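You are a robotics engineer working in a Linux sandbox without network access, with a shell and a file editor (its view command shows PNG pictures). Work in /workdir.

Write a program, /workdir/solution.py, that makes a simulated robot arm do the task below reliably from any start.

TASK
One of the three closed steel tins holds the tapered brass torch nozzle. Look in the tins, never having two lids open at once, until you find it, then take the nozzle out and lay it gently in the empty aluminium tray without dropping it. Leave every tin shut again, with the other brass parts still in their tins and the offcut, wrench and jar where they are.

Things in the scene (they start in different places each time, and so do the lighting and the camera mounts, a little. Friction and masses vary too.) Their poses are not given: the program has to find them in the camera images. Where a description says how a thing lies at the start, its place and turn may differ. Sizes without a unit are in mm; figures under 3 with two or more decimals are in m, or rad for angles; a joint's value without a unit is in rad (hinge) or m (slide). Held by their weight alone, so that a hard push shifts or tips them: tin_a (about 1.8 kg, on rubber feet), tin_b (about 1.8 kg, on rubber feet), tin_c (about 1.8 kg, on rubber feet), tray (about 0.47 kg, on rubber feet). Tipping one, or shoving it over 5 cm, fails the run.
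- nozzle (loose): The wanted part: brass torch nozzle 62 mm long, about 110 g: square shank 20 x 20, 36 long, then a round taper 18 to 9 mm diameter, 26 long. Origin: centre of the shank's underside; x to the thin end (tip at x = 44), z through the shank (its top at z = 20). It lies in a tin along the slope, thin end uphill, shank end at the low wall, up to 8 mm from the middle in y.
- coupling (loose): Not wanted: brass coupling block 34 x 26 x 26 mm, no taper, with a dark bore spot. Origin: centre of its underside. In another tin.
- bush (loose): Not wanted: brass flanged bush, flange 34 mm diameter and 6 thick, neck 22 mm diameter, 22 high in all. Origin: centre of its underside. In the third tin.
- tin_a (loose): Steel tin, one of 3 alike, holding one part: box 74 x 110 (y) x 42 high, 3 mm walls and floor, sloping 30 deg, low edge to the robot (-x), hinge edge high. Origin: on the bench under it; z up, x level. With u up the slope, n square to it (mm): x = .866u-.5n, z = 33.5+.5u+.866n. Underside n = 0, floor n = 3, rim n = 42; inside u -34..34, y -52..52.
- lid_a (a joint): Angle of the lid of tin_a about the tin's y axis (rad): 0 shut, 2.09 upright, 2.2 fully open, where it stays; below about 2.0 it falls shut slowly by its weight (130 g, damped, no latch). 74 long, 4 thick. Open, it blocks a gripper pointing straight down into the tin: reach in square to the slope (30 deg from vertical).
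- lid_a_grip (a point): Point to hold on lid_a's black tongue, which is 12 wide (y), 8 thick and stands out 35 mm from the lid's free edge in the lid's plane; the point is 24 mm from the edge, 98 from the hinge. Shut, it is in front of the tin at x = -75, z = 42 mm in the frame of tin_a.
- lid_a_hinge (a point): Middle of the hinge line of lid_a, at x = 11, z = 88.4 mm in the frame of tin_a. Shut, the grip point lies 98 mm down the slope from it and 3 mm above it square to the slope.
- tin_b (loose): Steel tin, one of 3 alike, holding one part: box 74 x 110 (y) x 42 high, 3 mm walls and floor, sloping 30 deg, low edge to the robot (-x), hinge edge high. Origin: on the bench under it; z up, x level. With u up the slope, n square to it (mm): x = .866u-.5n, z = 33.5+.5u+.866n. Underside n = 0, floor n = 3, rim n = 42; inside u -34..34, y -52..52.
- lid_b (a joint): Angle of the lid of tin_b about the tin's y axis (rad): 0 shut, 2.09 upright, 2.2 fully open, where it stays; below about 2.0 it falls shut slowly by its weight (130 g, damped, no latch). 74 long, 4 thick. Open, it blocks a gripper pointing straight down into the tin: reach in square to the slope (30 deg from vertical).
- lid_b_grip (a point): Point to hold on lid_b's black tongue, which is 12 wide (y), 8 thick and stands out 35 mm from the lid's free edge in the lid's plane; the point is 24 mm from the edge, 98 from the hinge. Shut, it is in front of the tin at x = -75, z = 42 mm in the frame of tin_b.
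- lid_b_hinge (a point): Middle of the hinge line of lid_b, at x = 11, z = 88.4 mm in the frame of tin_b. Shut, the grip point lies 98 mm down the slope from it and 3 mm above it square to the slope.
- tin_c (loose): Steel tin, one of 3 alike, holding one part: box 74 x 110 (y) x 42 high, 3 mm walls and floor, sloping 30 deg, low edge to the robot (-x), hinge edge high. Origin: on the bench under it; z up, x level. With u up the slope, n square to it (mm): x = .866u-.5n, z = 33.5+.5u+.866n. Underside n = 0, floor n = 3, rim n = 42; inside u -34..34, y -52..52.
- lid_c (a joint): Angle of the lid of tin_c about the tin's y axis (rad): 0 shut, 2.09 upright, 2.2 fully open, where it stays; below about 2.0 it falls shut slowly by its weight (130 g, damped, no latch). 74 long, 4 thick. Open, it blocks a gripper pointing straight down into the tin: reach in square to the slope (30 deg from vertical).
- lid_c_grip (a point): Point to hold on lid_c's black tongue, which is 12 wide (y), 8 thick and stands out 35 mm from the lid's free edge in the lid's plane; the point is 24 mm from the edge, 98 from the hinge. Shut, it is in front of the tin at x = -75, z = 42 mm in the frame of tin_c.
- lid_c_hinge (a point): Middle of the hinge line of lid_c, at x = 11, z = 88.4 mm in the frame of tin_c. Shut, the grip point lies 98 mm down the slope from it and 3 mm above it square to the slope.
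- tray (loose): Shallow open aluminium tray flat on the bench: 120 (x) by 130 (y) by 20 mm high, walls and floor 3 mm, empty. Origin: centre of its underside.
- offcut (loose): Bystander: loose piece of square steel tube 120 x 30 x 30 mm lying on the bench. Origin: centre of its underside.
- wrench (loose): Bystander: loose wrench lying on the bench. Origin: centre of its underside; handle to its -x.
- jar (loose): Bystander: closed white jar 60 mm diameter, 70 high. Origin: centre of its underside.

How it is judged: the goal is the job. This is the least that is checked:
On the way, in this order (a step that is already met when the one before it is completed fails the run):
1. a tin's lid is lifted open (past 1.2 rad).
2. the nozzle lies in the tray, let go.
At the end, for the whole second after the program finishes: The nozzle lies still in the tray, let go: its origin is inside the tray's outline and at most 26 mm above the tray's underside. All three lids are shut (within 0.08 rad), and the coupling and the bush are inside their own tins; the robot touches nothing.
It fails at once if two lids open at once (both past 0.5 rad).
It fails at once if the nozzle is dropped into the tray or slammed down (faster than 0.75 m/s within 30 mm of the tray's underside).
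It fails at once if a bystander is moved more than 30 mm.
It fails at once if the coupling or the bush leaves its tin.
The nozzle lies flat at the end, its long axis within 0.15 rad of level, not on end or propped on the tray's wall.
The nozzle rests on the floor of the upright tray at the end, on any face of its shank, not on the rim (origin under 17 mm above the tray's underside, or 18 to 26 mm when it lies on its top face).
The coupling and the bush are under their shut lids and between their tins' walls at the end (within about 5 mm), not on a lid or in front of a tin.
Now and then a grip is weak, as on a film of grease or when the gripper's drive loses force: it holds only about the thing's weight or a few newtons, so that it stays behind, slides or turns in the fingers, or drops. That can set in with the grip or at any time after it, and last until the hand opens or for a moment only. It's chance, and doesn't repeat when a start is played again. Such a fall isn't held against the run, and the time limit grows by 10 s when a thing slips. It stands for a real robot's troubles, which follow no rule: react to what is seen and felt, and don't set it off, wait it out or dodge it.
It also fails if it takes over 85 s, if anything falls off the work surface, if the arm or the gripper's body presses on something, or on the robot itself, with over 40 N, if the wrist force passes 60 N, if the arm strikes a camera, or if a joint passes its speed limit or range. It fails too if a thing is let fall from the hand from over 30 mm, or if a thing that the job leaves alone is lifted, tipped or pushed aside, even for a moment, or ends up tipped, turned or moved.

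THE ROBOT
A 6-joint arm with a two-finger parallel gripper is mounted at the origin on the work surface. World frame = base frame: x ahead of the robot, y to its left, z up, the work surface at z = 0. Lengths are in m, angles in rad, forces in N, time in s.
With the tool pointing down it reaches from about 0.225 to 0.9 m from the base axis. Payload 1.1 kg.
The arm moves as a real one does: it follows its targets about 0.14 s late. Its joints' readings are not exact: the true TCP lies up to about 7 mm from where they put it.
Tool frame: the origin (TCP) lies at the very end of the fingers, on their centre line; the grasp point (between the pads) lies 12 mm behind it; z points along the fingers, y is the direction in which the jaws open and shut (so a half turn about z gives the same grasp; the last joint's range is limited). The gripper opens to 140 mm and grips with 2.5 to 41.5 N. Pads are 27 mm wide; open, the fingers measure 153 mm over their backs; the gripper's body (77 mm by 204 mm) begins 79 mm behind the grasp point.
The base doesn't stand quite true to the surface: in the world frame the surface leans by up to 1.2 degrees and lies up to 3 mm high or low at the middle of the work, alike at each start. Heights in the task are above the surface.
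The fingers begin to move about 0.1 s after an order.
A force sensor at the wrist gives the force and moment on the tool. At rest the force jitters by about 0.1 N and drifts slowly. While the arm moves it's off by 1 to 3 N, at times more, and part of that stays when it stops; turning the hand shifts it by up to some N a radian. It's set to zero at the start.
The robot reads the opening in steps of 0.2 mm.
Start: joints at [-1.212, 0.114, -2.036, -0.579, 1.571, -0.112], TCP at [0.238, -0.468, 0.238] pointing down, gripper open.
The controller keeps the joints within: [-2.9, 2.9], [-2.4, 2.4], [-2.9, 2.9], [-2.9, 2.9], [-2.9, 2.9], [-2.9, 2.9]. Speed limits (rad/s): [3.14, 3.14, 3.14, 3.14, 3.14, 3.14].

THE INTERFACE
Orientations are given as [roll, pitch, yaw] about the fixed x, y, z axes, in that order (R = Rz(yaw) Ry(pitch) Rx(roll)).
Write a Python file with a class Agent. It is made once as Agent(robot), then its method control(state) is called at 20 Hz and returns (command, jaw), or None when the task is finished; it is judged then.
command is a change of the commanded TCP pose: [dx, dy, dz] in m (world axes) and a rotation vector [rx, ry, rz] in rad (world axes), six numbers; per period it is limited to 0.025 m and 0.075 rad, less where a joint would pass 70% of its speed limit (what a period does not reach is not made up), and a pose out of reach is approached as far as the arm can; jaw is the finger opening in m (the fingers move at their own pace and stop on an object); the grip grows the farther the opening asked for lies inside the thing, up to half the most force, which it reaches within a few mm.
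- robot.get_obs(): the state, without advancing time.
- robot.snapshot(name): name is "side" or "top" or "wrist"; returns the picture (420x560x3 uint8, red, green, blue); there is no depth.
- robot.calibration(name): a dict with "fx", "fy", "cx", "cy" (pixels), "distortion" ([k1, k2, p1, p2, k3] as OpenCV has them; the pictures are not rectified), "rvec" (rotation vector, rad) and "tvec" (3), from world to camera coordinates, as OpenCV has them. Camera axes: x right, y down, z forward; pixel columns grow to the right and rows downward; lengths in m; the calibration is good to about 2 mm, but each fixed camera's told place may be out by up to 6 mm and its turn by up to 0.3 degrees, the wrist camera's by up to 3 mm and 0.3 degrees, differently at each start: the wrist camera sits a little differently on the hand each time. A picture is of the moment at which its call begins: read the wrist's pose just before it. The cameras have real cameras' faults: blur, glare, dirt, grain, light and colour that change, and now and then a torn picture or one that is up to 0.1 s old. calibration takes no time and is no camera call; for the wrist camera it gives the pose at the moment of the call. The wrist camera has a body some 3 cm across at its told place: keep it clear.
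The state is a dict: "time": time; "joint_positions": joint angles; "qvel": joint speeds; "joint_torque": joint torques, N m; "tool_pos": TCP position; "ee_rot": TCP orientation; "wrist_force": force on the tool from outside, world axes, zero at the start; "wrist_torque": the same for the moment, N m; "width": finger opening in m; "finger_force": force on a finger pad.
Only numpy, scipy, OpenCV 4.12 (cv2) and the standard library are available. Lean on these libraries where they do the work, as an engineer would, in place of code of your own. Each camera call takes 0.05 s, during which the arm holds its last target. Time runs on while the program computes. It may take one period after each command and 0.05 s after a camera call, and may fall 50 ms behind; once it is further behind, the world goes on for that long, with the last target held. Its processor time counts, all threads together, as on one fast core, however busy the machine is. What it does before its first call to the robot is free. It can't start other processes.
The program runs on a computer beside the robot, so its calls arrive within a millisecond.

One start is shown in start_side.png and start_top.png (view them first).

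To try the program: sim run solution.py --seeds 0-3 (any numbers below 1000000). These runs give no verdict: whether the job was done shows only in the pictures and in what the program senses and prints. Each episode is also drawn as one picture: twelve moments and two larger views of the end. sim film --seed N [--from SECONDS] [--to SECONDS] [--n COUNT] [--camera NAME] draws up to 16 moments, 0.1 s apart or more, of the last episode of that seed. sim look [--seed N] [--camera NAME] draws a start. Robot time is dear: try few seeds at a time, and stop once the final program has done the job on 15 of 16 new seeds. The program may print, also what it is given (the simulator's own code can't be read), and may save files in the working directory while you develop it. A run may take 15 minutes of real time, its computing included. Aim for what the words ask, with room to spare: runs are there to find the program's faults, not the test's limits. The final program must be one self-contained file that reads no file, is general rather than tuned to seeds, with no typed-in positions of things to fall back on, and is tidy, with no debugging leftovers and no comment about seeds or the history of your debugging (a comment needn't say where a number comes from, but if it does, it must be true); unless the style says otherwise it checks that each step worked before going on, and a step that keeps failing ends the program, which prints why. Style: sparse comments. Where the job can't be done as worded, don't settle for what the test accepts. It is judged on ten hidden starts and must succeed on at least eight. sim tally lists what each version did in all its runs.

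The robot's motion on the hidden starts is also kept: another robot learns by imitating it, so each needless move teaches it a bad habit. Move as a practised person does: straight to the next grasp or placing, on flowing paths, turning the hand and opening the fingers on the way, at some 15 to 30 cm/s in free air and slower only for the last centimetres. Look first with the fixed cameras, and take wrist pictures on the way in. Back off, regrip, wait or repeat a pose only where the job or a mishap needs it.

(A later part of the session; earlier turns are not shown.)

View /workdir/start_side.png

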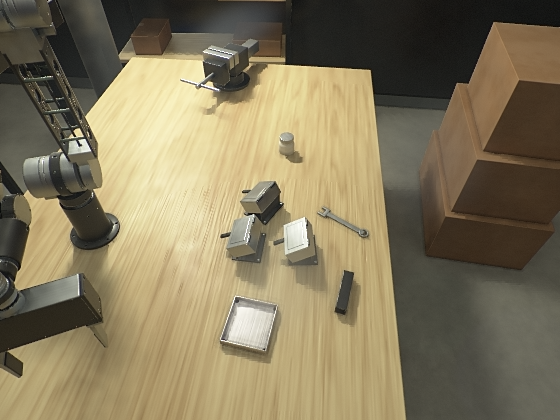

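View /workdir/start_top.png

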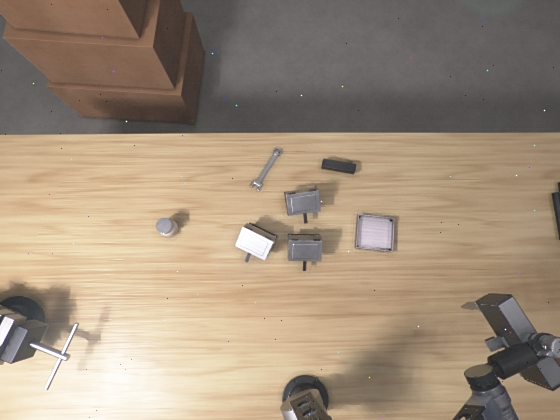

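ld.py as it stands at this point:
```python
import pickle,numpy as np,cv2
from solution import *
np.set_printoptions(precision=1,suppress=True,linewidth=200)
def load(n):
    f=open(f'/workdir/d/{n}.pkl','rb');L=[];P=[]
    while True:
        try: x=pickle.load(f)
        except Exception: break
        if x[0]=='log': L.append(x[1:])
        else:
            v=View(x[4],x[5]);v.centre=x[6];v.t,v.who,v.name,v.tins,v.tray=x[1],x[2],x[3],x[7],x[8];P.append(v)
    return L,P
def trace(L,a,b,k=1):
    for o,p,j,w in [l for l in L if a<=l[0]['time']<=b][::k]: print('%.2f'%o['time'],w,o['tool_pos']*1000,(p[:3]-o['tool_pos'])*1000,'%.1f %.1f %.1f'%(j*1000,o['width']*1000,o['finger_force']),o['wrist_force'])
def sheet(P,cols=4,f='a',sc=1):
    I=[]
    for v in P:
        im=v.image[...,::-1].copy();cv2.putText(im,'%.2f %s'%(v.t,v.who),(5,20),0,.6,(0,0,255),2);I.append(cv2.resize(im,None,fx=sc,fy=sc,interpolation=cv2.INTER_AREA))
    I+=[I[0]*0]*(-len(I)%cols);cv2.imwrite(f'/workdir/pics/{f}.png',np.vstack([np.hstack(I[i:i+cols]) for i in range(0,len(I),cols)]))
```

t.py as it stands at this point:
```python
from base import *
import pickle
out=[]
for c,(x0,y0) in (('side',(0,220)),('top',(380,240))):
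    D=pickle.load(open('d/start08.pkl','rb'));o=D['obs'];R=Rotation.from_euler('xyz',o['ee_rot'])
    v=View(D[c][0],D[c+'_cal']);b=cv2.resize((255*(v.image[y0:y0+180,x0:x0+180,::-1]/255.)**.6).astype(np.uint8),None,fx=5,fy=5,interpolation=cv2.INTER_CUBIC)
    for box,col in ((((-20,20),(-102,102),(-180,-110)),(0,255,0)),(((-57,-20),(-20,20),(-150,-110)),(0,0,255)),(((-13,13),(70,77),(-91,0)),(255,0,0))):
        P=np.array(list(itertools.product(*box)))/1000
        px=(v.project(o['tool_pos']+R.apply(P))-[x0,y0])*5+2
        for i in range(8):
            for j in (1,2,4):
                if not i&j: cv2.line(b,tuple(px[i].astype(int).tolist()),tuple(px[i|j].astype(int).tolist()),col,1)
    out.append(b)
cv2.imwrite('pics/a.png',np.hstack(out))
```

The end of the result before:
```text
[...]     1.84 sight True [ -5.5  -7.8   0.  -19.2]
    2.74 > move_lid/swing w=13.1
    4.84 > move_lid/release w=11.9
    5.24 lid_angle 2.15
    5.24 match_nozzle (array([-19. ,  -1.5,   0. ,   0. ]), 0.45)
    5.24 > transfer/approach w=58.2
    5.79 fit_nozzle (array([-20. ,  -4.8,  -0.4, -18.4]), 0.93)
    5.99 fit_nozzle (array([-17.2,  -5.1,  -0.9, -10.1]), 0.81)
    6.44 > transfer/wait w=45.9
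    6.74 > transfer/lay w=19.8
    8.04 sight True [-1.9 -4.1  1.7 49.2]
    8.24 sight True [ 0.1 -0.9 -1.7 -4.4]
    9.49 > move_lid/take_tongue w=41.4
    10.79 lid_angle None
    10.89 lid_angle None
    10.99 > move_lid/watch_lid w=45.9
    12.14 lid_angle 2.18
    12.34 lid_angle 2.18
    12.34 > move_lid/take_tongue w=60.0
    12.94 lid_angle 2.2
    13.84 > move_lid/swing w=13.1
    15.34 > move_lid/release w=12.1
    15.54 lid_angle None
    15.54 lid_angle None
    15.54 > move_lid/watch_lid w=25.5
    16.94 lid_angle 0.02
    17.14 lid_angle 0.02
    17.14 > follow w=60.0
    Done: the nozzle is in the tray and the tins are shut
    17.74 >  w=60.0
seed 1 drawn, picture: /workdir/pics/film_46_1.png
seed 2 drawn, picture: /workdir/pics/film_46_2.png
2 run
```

```bash
cd /workdir; cat > t.py <<'E'
from ld import *
L,P=load('a_1');trace(L,2.6,4.9,2);trace(L,6.2,10.4,1);trace(L,12.8,15,2)
L,P2=load('a_2');sheet(P[5:]+P2[5:],5,sc=.7)
E
python3 t.py
```

View /workdir/pics/a.png

View /workdir/pics/film_46_1.png

```text
2.60 move_lid/take_tongue/approach [ 580.8 -206.9   38.5] [ 3.4  0.1 -8.1] 46.0 45.9 0.0 [-0.1  1.1 -0. ]
2.70 move_lid/take_tongue/wait [ 583.  -207.1   33.6] [ 1.3  0.3 -3.3] 11.7 45.9 0.0 [0.2 0.1 0.4]
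2.80 move_lid/take_tongue/wait [ 584.  -207.2   31.9] [ 0.2  0.4 -1.5] 11.7 41.2 0.0 [0.  0.5 0.3]
2.95 move_lid/take_tongue/wait [ 584.5 -207.3   31.9] [-0.3  0.4 -1.5] 11.7 15.4 0.0 [0.  0.6 0. ]
3.05 move_lid/swing [ 584.6 -207.6   31.9] [-1.1  0.7  0.1] 11.7 12.1 0.8 [ 0.  -1.2 -0. ]
3.15 move_lid/swing [ 584.6 -207.7   31.8] [-4.4  0.5  7.4] 11.7 11.9 10.3 [-0.9 -0.9  1.1]
3.25 move_lid/swing [ 583.6 -207.6   33.8] [-8.5 -0.1 21.5] 11.7 11.9 10.6 [ 3.  -2.7 -2.6]
3.35 move_lid/swing [ 579.7 -207.8   42.9] [-7.1 -0.6 31.5] 11.7 11.9 10.4 [ 1.6 -4.6 -2.7]
3.45 move_lid/swing [ 575.4 -208.    59.1] [-1.8 -1.1 34.4] 11.7 11.9 10.0 [ 0.9 -1.3 -1.2]
3.55 move_lid/swing [ 573.8 -208.    78. ] [ 4.3 -1.4 34.2] 11.7 11.9 10.0 [ 1.1  0.3 -3.2]
3.65 move_lid/swing [ 575.6 -207.9   97.1] [10.4 -1.5 32.6] 11.7 11.9 10.3 [ 3.4  1.1 -4.7]
3.75 move_lid/swing [ 580.1 -207.6  115.1] [17.4 -1.4 29.8] 11.7 11.9 9.8 [ 7.   1.8 -4.2]
3.85 move_lid/swing [ 587.6 -207.7  131.1] [24.5 -0.7 26.2] 11.7 11.9 9.4 [ 2.   4.8 -4.8]
3.95 move_lid/swing [ 599.4 -207.4  145.6] [29.2 -0.  21.2] 11.7 11.9 9.2 [-4.7  5.2 -3.5]
4.05 move_lid/swing [ 614.7 -206.9  158.5] [31.6  0.8 14.7] 11.7 11.9 9.2 [-1.2  6.8 -0.6]
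4.15 move_lid/swing [ 631.4 -206.   168.3] [30.   1.2  7.6] 11.7 11.9 9.0 [-1.3  4.8  0.5]
4.25 move_lid/swing [ 648.3 -204.8  174.4] [23.2  1.1  2.1] 11.7 11.9 9.1 [-1.6  3.8  0.1]
4.35 move_lid/swing [ 662.3 -204.   177.1] [16.   1.1 -0.9] 11.7 11.9 9.2 [-0.8  4.1  2.4]
4.45 move_lid/swing [ 672.4 -203.4  177.8] [ 9.3  1.1 -1.8] 11.7 11.9 9.4 [-1.6  4.2  3.1]
4.55 move_lid/swing [ 678.8 -203.   177.6] [ 4.   1.2 -1.6] 11.7 11.9 9.5 [-0.   3.8  3.7]
4.65 move_lid/swing/wait [ 681.9 -202.8  177.4] [ 0.8  1.2 -1.2] 11.7 11.9 9.5 [-0.4  2.5  3.6]
4.75 move_lid/release/wait [ 682.6 -202.7  177.3] [ 0.1  1.1 -1.2] 60.0 11.9 9.5 [-0.9  2.3  3.1]
4.85 move_lid/release/wait [ 682.5 -203.   177. ] [ 0.2  1.4 -0.8] 60.0 16.6 0.0 [0.2 0.6 0.2]
6.20 transfer/approach [ 627.3 -209.8   45.7] [  6.7  -0.4 -11.8] 46.0 45.9 0.0 [-0.3  1.5 -0.1]
6.25 transfer/approach [ 629.2 -209.8   40.6] [ 5.2 -0.4 -7.5] 46.0 45.9 0.0 [0.1 1.4 0.4]
6.30 transfer/wait [ 630.8 -209.9   37.3] [ 3.6 -0.3 -4.2] 12.0 45.9 0.0 [ 0.5  0.4 -0.8]
6.35 transfer/wait [ 632.2 -210.1   35.4] [ 2.2 -0.1 -2.3] 12.0 45.9 0.0 [-0.2  0.4 -0.6]
6.40 transfer/wait [ 633.2 -210.2   34.5] [ 1.2  0.  -1.5] 12.0 45.9 0.0 [0.1 0.9 0.3]
6.45 transfer/wait [ 633.8 -210.4   34.3] [ 0.6  0.2 -1.2] 12.0 41.2 0.0 [ 0.2  0.5 -0.1]
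6.50 transfer/wait [ 634.2 -210.5   34.4] [ 0.2  0.3 -1.3] 12.0 32.5 0.0 [0.1 0.3 0.1]
6.55 transfer/wait [ 634.4 -210.5   34.6] [ 0.   0.3 -1.5] 12.0 22.4 0.0 [0.1 0.8 0.4]
6.60 transfer/lay [ 634.4 -210.6   34.6] [-1.3  0.3  0.6] 12.0 19.8 20.7 [-1.   0.6  0.7]
6.65 transfer/lay [ 634.4 -210.6   34.6] [-2.5  0.3  2.7] 12.0 19.8 20.7 [-1.8  0.7  1.3]
6.70 transfer/lay [ 634.4 -210.6   34.6] [-5.1  0.2  7.3] 12.0 19.8 20.7 [-0.5  0.2 -0.5]
6.75 transfer/lay [ 634.1 -210.4   35.1] [-8.7 -0.1 13.6] 12.0 19.8 20.7 [ 1.2  0.4 -0.9]
6.80 transfer/lay [ 633.1 -209.8   36.7] [-12.8  -0.7  20.7] 12.0 19.8 20.7 [ 1.2  1.1 -2.4]
6.85 transfer/lay [ 631.2 -209.5   40.1] [-17.   -0.8  28.1] 12.0 19.8 20.7 [ 2.4  1.2 -1.9]
6.90 transfer/lay [ 628.1 -209.4   45.5] [-20.8   0.5  34.7] 12.0 19.8 20.7 [ 2.5  0.5 -1.7]
6.95 transfer/lay [ 623.8 -209.5   52.9] [-23.1   3.7  38.7] 12.0 19.8 20.7 [ 0.5  1.  -0.9]
7.00 transfer/lay [ 618.5 -209.3   62.1] [-23.    8.7  38.7] 12.0 19.8 20.7 [ 1.2  0.1 -1.3]
7.05 transfer/lay [ 612.3 -208.6   72.6] [-21.   15.2  35.6] 12.0 19.8 20.7 [ 0.9  0.2 -1.9]
7.10 transfer/lay [ 606.  -206.4   83.5] [-18.1  23.5  31. ] 12.0 19.8 20.7 [-1.1  0.7 -0.4]
7.15 transfer/lay [ 600.3 -203.2   94.1] [-14.9  32.7  25.2] 12.0 19.8 20.7 [-1.1  1.9 -0.1]
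7.20 transfer/lay [ 595.4 -197.9  103.2] [-11.8  40.4  19.5] 12.0 19.8 20.7 [-1.8  0.2 -1.3]
7.25 transfer/lay [ 591.4 -189.9  110.7] [-9.  45.5 14.6] 12.0 19.8 20.7 [-0.4 -1.1 -0.9]
7.30 transfer/lay [ 588.3 -179.5  116.7] [-6.9 48.4 10.6] 12.0 19.8 20.7 [-0.6 -2.1 -1.3]
7.35 transfer/lay [ 586.  -167.5  121.2] [-5.3 49.8  7.7] 12.0 19.8 20.7 [-2.5 -0.7  0.2]
7.40 transfer/lay [ 584.3 -154.7  124.6] [-4.1 50.4  5.7] 12.0 19.8 20.7 [-0.7 -1.1 -0.4]
7.45 transfer/lay [ 583.  -141.5  127.1] [-3.2 50.6  4.3] 12.0 19.8 20.7 [0.8 0.4 1.3]
7.50 transfer/lay [ 582.  -128.1  129. ] [-2.5 50.7  3.3] 12.0 19.8 20.7 [-0.  -0.6  0.8]
7.55 transfer/lay [ 581.3 -114.6  130.5] [-2.  50.7  2.6] 12.0 19.8 20.7 [-1.  -0.9 -0.7]
7.60 transfer/lay [ 580.7 -101.1  131.7] [-1.6 50.6  2.1] 12.0 19.8 20.7 [-0.3  0.4 -1.3]
7.65 transfer/lay [580.  -87.6 132.5] [-1.1 50.5  1.8] 12.0 19.8 20.7 [-0.7 -0.9 -0.3]
7.70 transfer/lay [579.1 -73.9 132.9] [-0.3 50.4  2. ] 12.0 19.8 20.7 [-0.7 -0.7 -0.4]
7.75 transfer/lay [578.6 -60.4 133.4] [ 0.2 50.3  2.1] 12.0 19.8 20.7 [-1.1 -1.5  0.7]
7.80 transfer/lay [578.4 -46.9 134. ] [ 0.4 50.3  1.9] 12.0 19.8 20.7 [-1.4 -0.2  1.3]
7.85 transfer/lay [578.3 -33.5 134.6] [ 0.5 50.3  1.8] 12.0 19.8 20.7 [-1.6  1.8 -1.2]
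7.90 transfer/lay [578.2 -20.1 135.1] [ 0.5 50.4  1.7] 12.0 19.8 20.7 [-0.5  0.4 -0.4]
7.95 transfer/lay [578.1  -6.6 135.6] [ 0.5 50.4  1.7] 12.0 19.8 20.7 [1.6 1.2 0.1]
8.00 transfer/lay [578.1   6.8 136.1] [ 0.5 50.4  1.6] 12.0 19.8 20.7 [-1.1  1.3  0. ]
8.05 transfer/lay [578.   20.3 136.6] [ 0.5 50.5  1.4] 12.0 19.8 20.7 [-1.2  2.2 -2.5]
8.10 transfer/lay [578.   33.7 137. ] [ 0.5 50.5  1.1] 12.0 19.8 20.7 [-1.3  1.1 -0.2]
8.15 transfer/lay [577.9  47.1 137.4] [ 0.5 50.5  0.7] 12.0 19.8 20.7 [ 1.  -1.2 -0.9]
8.20 transfer/lay [577.9  60.6 137.7] [ 0.5 50.6  0.2] 12.0 19.8 20.7 [ 0.3  2.6 -2.2]
8.25 transfer/lay [577.9  74.  138. ] [ 0.5 50.6 -0.5] 12.0 19.8 20.7 [-1.3  0.7 -1.6]
8.30 transfer/lay [577.9  87.5 138.6] [ 0.4 50.6 -1.9] 12.0 19.8 20.7 [-1.4  2.4  0.5]
8.35 transfer/lay [578.  100.9 139. ] [ 0.2 50.6 -3.5] 12.0 19.8 20.7 [-0.8  0.9 -0.9]
8.40 transfer/lay [578.1 114.4 138.9] [ 0.1 50.5 -5.2] 12.0 19.8 20.7 [1.3 0.1 0.1]
8.45 transfer/lay [578.1 127.8 138.4] [ 0.1 50.3 -7.3] 12.0 19.8 20.7 [ 1.5  0.6 -1.3]
8.50 transfer/lay [578.1 141.2 137.5] [  0.   49.8 -10.2] 12.0 19.8 20.7 [ 0.5  0.5 -1.7]
8.55 transfer/lay [578.1 154.6 136.1] [ -0.   48.7 -14.3] 12.0 19.8 20.7 [-0.4  1.6 -1.1]
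8.60 transfer/lay [578.2 167.8 134.1] [ -0.1  45.5 -19.7] 12.0 19.8 20.7 [-0.8  2.4 -2. ]
8.70 transfer/lay [578.3 191.7 127.5] [  3.1  28.1 -34.1] 12.0 19.8 20.7 [ 0.5  1.9 -2.3]
8.75 transfer/lay [578.2 199.6 123.8] [  5.3  19.5 -43.8] 12.0 19.8 20.7 [ 0.4  0.2 -0.4]
8.80 transfer/lay [579.4 207.2 118. ] [  5.5  10.8 -50.2] 12.0 19.8 20.7 [0.4 0.3 1.1]
8.90 transfer/lay [581.9 216.3  94.3] [  3.9   5.1 -45.3] 12.0 19.8 20.7 [-0.3  0.5 -4.2]
8.95 transfer/lay [581.9 217.2  83.5] [  4.5   5.8 -41.5] 12.0 19.8 20.7 [-1.   0.8 -2.3]
9.00 transfer/lay [583.6 218.   73.6] [  3.1   6.  -37.3] 12.0 19.8 20.7 [ 0.1 -0.4 -0.9]
9.05 transfer/lay [585.  219.3  62.1] [  1.9   5.3 -30.3] 12.0 19.8 20.7 [ 2.   0.3 -2. ]
9.10 transfer/lay [584.9 220.5  50.6] [  2.2   4.5 -22.6] 12.0 19.8 20.7 [ 0.2 -0.1 -2.4]
9.15 transfer/lay [584.6 221.4  41.5] [  2.6   3.8 -16.8] 12.0 19.8 20.7 [ 0.2  0.9 -1.4]
9.20 transfer/lay [584.7 222.3  35.1] [  2.6   3.1 -12.7] 12.0 19.8 20.7 [ 0.7  0.9 -1.2]
9.25 transfer/lay [585.4 223.2  30.9] [  1.9   2.4 -10.5] 12.0 19.8 20.7 [ 0.9  0.9 -1.1]
9.30 transfer/lay [586.3 223.9  27.8] [ 1.1  1.7 -9.5] 12.0 19.8 20.7 [ 0.8  1.1 -1.2]
9.35 transfer/lay [586.9 224.5  25.3] [ 0.5  1.2 -8.6] 12.0 19.8 20.7 [-0.   0.  -1.1]
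9.40 transfer/lay [587.3 224.8  23.3] [ 0.1  0.9 -7.7] 12.0 19.8 20.7 [ 0.   0.8 -1.7]
9.45 transfer/lay [587.5 225.1  21.3] [-0.2  0.6 -7. ] 12.0 19.8 20.7 [-0.1  0.9 -1.2]
9.50 transfer/lay [587.6 225.2  19.5] [-0.2  0.5 -6.5] 12.0 19.8 20.7 [ 0.2  0.7 -1.6]
9.55 transfer/lay [587.6 225.3  17.9] [-0.2  0.4 -6.1] 12.0 19.8 20.7 [ 0.5  1.  -0.9]
9.60 transfer/lay [587.6 225.4  16.4] [-0.2  0.3 -5.7] 12.0 19.8 20.7 [ 0.1  1.  -0.8]
9.65 transfer/lay [587.6 225.5  15. ] [-0.3  0.3 -4.8] 12.0 19.8 20.7 [ 0.4  0.2 -1.1]
9.70 transfer/lay [587.6 225.5  13.7] [-0.2  0.3 -4.1] 12.0 19.8 20.7 [ 0.5  0.4 -0.8]
9.75 transfer/lay [587.6 225.5  12.5] [-0.2  0.2 -3.4] 12.0 19.8 20.7 [ 0.2  0.6 -0.6]
9.80 transfer/lay [587.5 225.5  11.5] [-0.1  0.2 -3. ] 12.0 19.8 20.7 [ 0.1  0.2 -0.4]
9.85 transfer/lay/wait [587.6 225.6  10.9] [-0.2  0.2  0. ] 12.0 19.8 20.8 [-1.5 -0.1  4.2]
9.90 transfer/lay/release/wait [588.2 225.8  10.9] [-0.8 -0.  -0. ] 46.0 19.8 20.7 [-0.   0.3  2.3]
9.95 transfer/lay/release/wait [588.4 225.8  10.9] [-1.  -0.1 -0. ] 46.0 19.8 20.7 [-0.5  0.5  1.5]
10.00 transfer/lay/release/wait [588.4 225.8  11. ] [-1.  -0.  -0.1] 46.0 19.8 20.7 [0.5 0.8 0.1]
10.05 transfer/lay/release/wait [588.2 225.7  10.9] [-0.8  0.  -0. ] 46.0 24.6 0.0 [0.4 0.8 0.4]
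10.10 transfer/lay/release/wait [588.  225.7  11. ] [-0.6  0.1 -0.1] 46.0 33.3 0.0 [ 0.2  0.7 -0.2]
10.15 move_lid/take_tongue/approach [588.  225.7  11.1] [-0.6  0.1  2.2] 46.0 41.4 0.0 [0.3 0.6 0.2]
10.25 move_lid/take_tongue/approach [588.  225.7  11.4] [-0.6  0.1  9.7] 46.0 45.3 0.0 [0.4 0.4 0.1]
10.30 move_lid/take_tongue/approach [587.8 225.6  11.7] [-0.4  0.1 17.3] 46.0 45.7 0.0 [ 0.9  0.2 -0.2]
10.35 move_lid/take_tongue/approach [587.3 225.5  13.2] [ 0.1  0.  25.8] 46.0 45.9 0.0 [ 0.6  0.1 -0.6]
10.40 move_lid/take_tongue/approach [586.8 225.4  17.3] [ 0.7 -0.4 34.1] 46.0 45.9 0.0 [ 0.6  0.6 -1.4]
12.80 move_lid/take_tongue/wait [ 676.6 -204.   181.1] [ 1.5  0.2 -3.6] 11.7 45.9 0.0 [0.4 0.3 0.1]
12.90 move_lid/take_tongue/wait [ 677.6 -204.3  178.9] [ 0.5  0.4 -1.5] 11.7 45.9 0.0 [0.8 0.8 0.1]
13.00 move_lid/take_tongue/wait [ 678.1 -204.3  178.9] [ 0.   0.4 -1.4] 11.7 32.5 0.0 [0.2 0.2 0.4]
13.10 move_lid/take_tongue/wait [ 678.3 -204.2  178.9] [-0.2  0.4 -1.5] 11.7 15.4 0.0 [0.2 0.5 0.3]
13.20 move_lid/swing [ 678.6 -203.2  178.9] [-5.  -0.8 -1.1] 11.7 12.3 1.5 [-2.5  3.3  2.3]
13.30 move_lid/swing [ 678.1 -203.   178.9] [-18.   -1.4  -1.3] 11.7 11.9 8.8 [1.5 2.6 1.9]
13.40 move_lid/swing [ 672.4 -203.3  179.4] [-31.6  -1.8  -5.4] 11.7 11.9 8.9 [2.4 1.6 3. ]
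13.50 move_lid/swing [ 658.4 -204.   179.1] [-36.2  -1.8 -12.6] 11.7 11.9 8.9 [0.7 1.9 4.2]
13.60 move_lid/swing [ 640.7 -205.   176. ] [-35.2  -1.5 -20.4] 11.7 11.9 9.0 [-0.5  1.1  6.1]
13.70 move_lid/swing [ 623.2 -206.   169.2] [-32.1  -1.  -27.6] 11.7 11.9 9.3 [-3.4  2.6  8.7]
13.80 move_lid/swing [ 606.8 -207.   158.3] [-27.4  -0.5 -33. ] 11.7 11.9 9.6 [-5.9  2.  10.8]
13.90 move_lid/swing [ 591.6 -207.8  143.2] [-20.4   0.1 -36.5] 11.7 11.9 9.6 [-4.8  1.4  7.2]
14.00 move_lid/swing [ 579.6 -208.4  125.2] [-12.1   0.6 -38.6] 11.7 11.9 9.5 [-3.9 -0.4  3.6]
14.10 move_lid/swing [ 571.7 -208.8  105.8] [ -3.9   1.2 -39. ] 11.7 11.9 9.3 [-3.6 -0.   3. ]
14.20 move_lid/swing [ 568.2 -209.1   85.3] [  2.4   1.6 -32.7] 11.7 11.9 9.3 [-2.4 -1.5  3.1]
14.30 move_lid/swing [ 568.4 -209.1   66.6] [  5.3   1.7 -23.2] 11.7 11.9 9.1 [ 0.8 -1.3  0.7]
14.40 move_lid/swing [ 570.4 -209.1   52.7] [  5.7   1.7 -15.5] 11.7 11.9 9.1 [ 0.9 -0.3  1.3]
14.50 move_lid/swing [ 573.  -209.    43.5] [ 4.3  1.6 -8.9] 11.7 11.9 9.1 [-0.7 -0.2 -0.9]
14.60 move_lid/swing/wait [ 575.2 -208.9   38. ] [ 2.2  1.5 -3.5] 11.7 11.9 9.1 [-0.4 -1.8 -0.4]
14.70 move_lid/release/wait [ 576.2 -208.8   35.6] [ 1.2  1.4 -1.1] 46.0 11.9 9.1 [-1.1 -3.  -0.3]
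14.80 move_lid/release/wait [ 577.  -207.7   35.3] [ 0.4  0.3 -0.8] 46.0 16.6 0.0 [0.4 0.6 0.1]
14.95 follow [ 577.8 -206.8   35.6] [-3.  -0.7  8.6] 46.0 42.4 0.0 [0.1 0.5 0.1]
```

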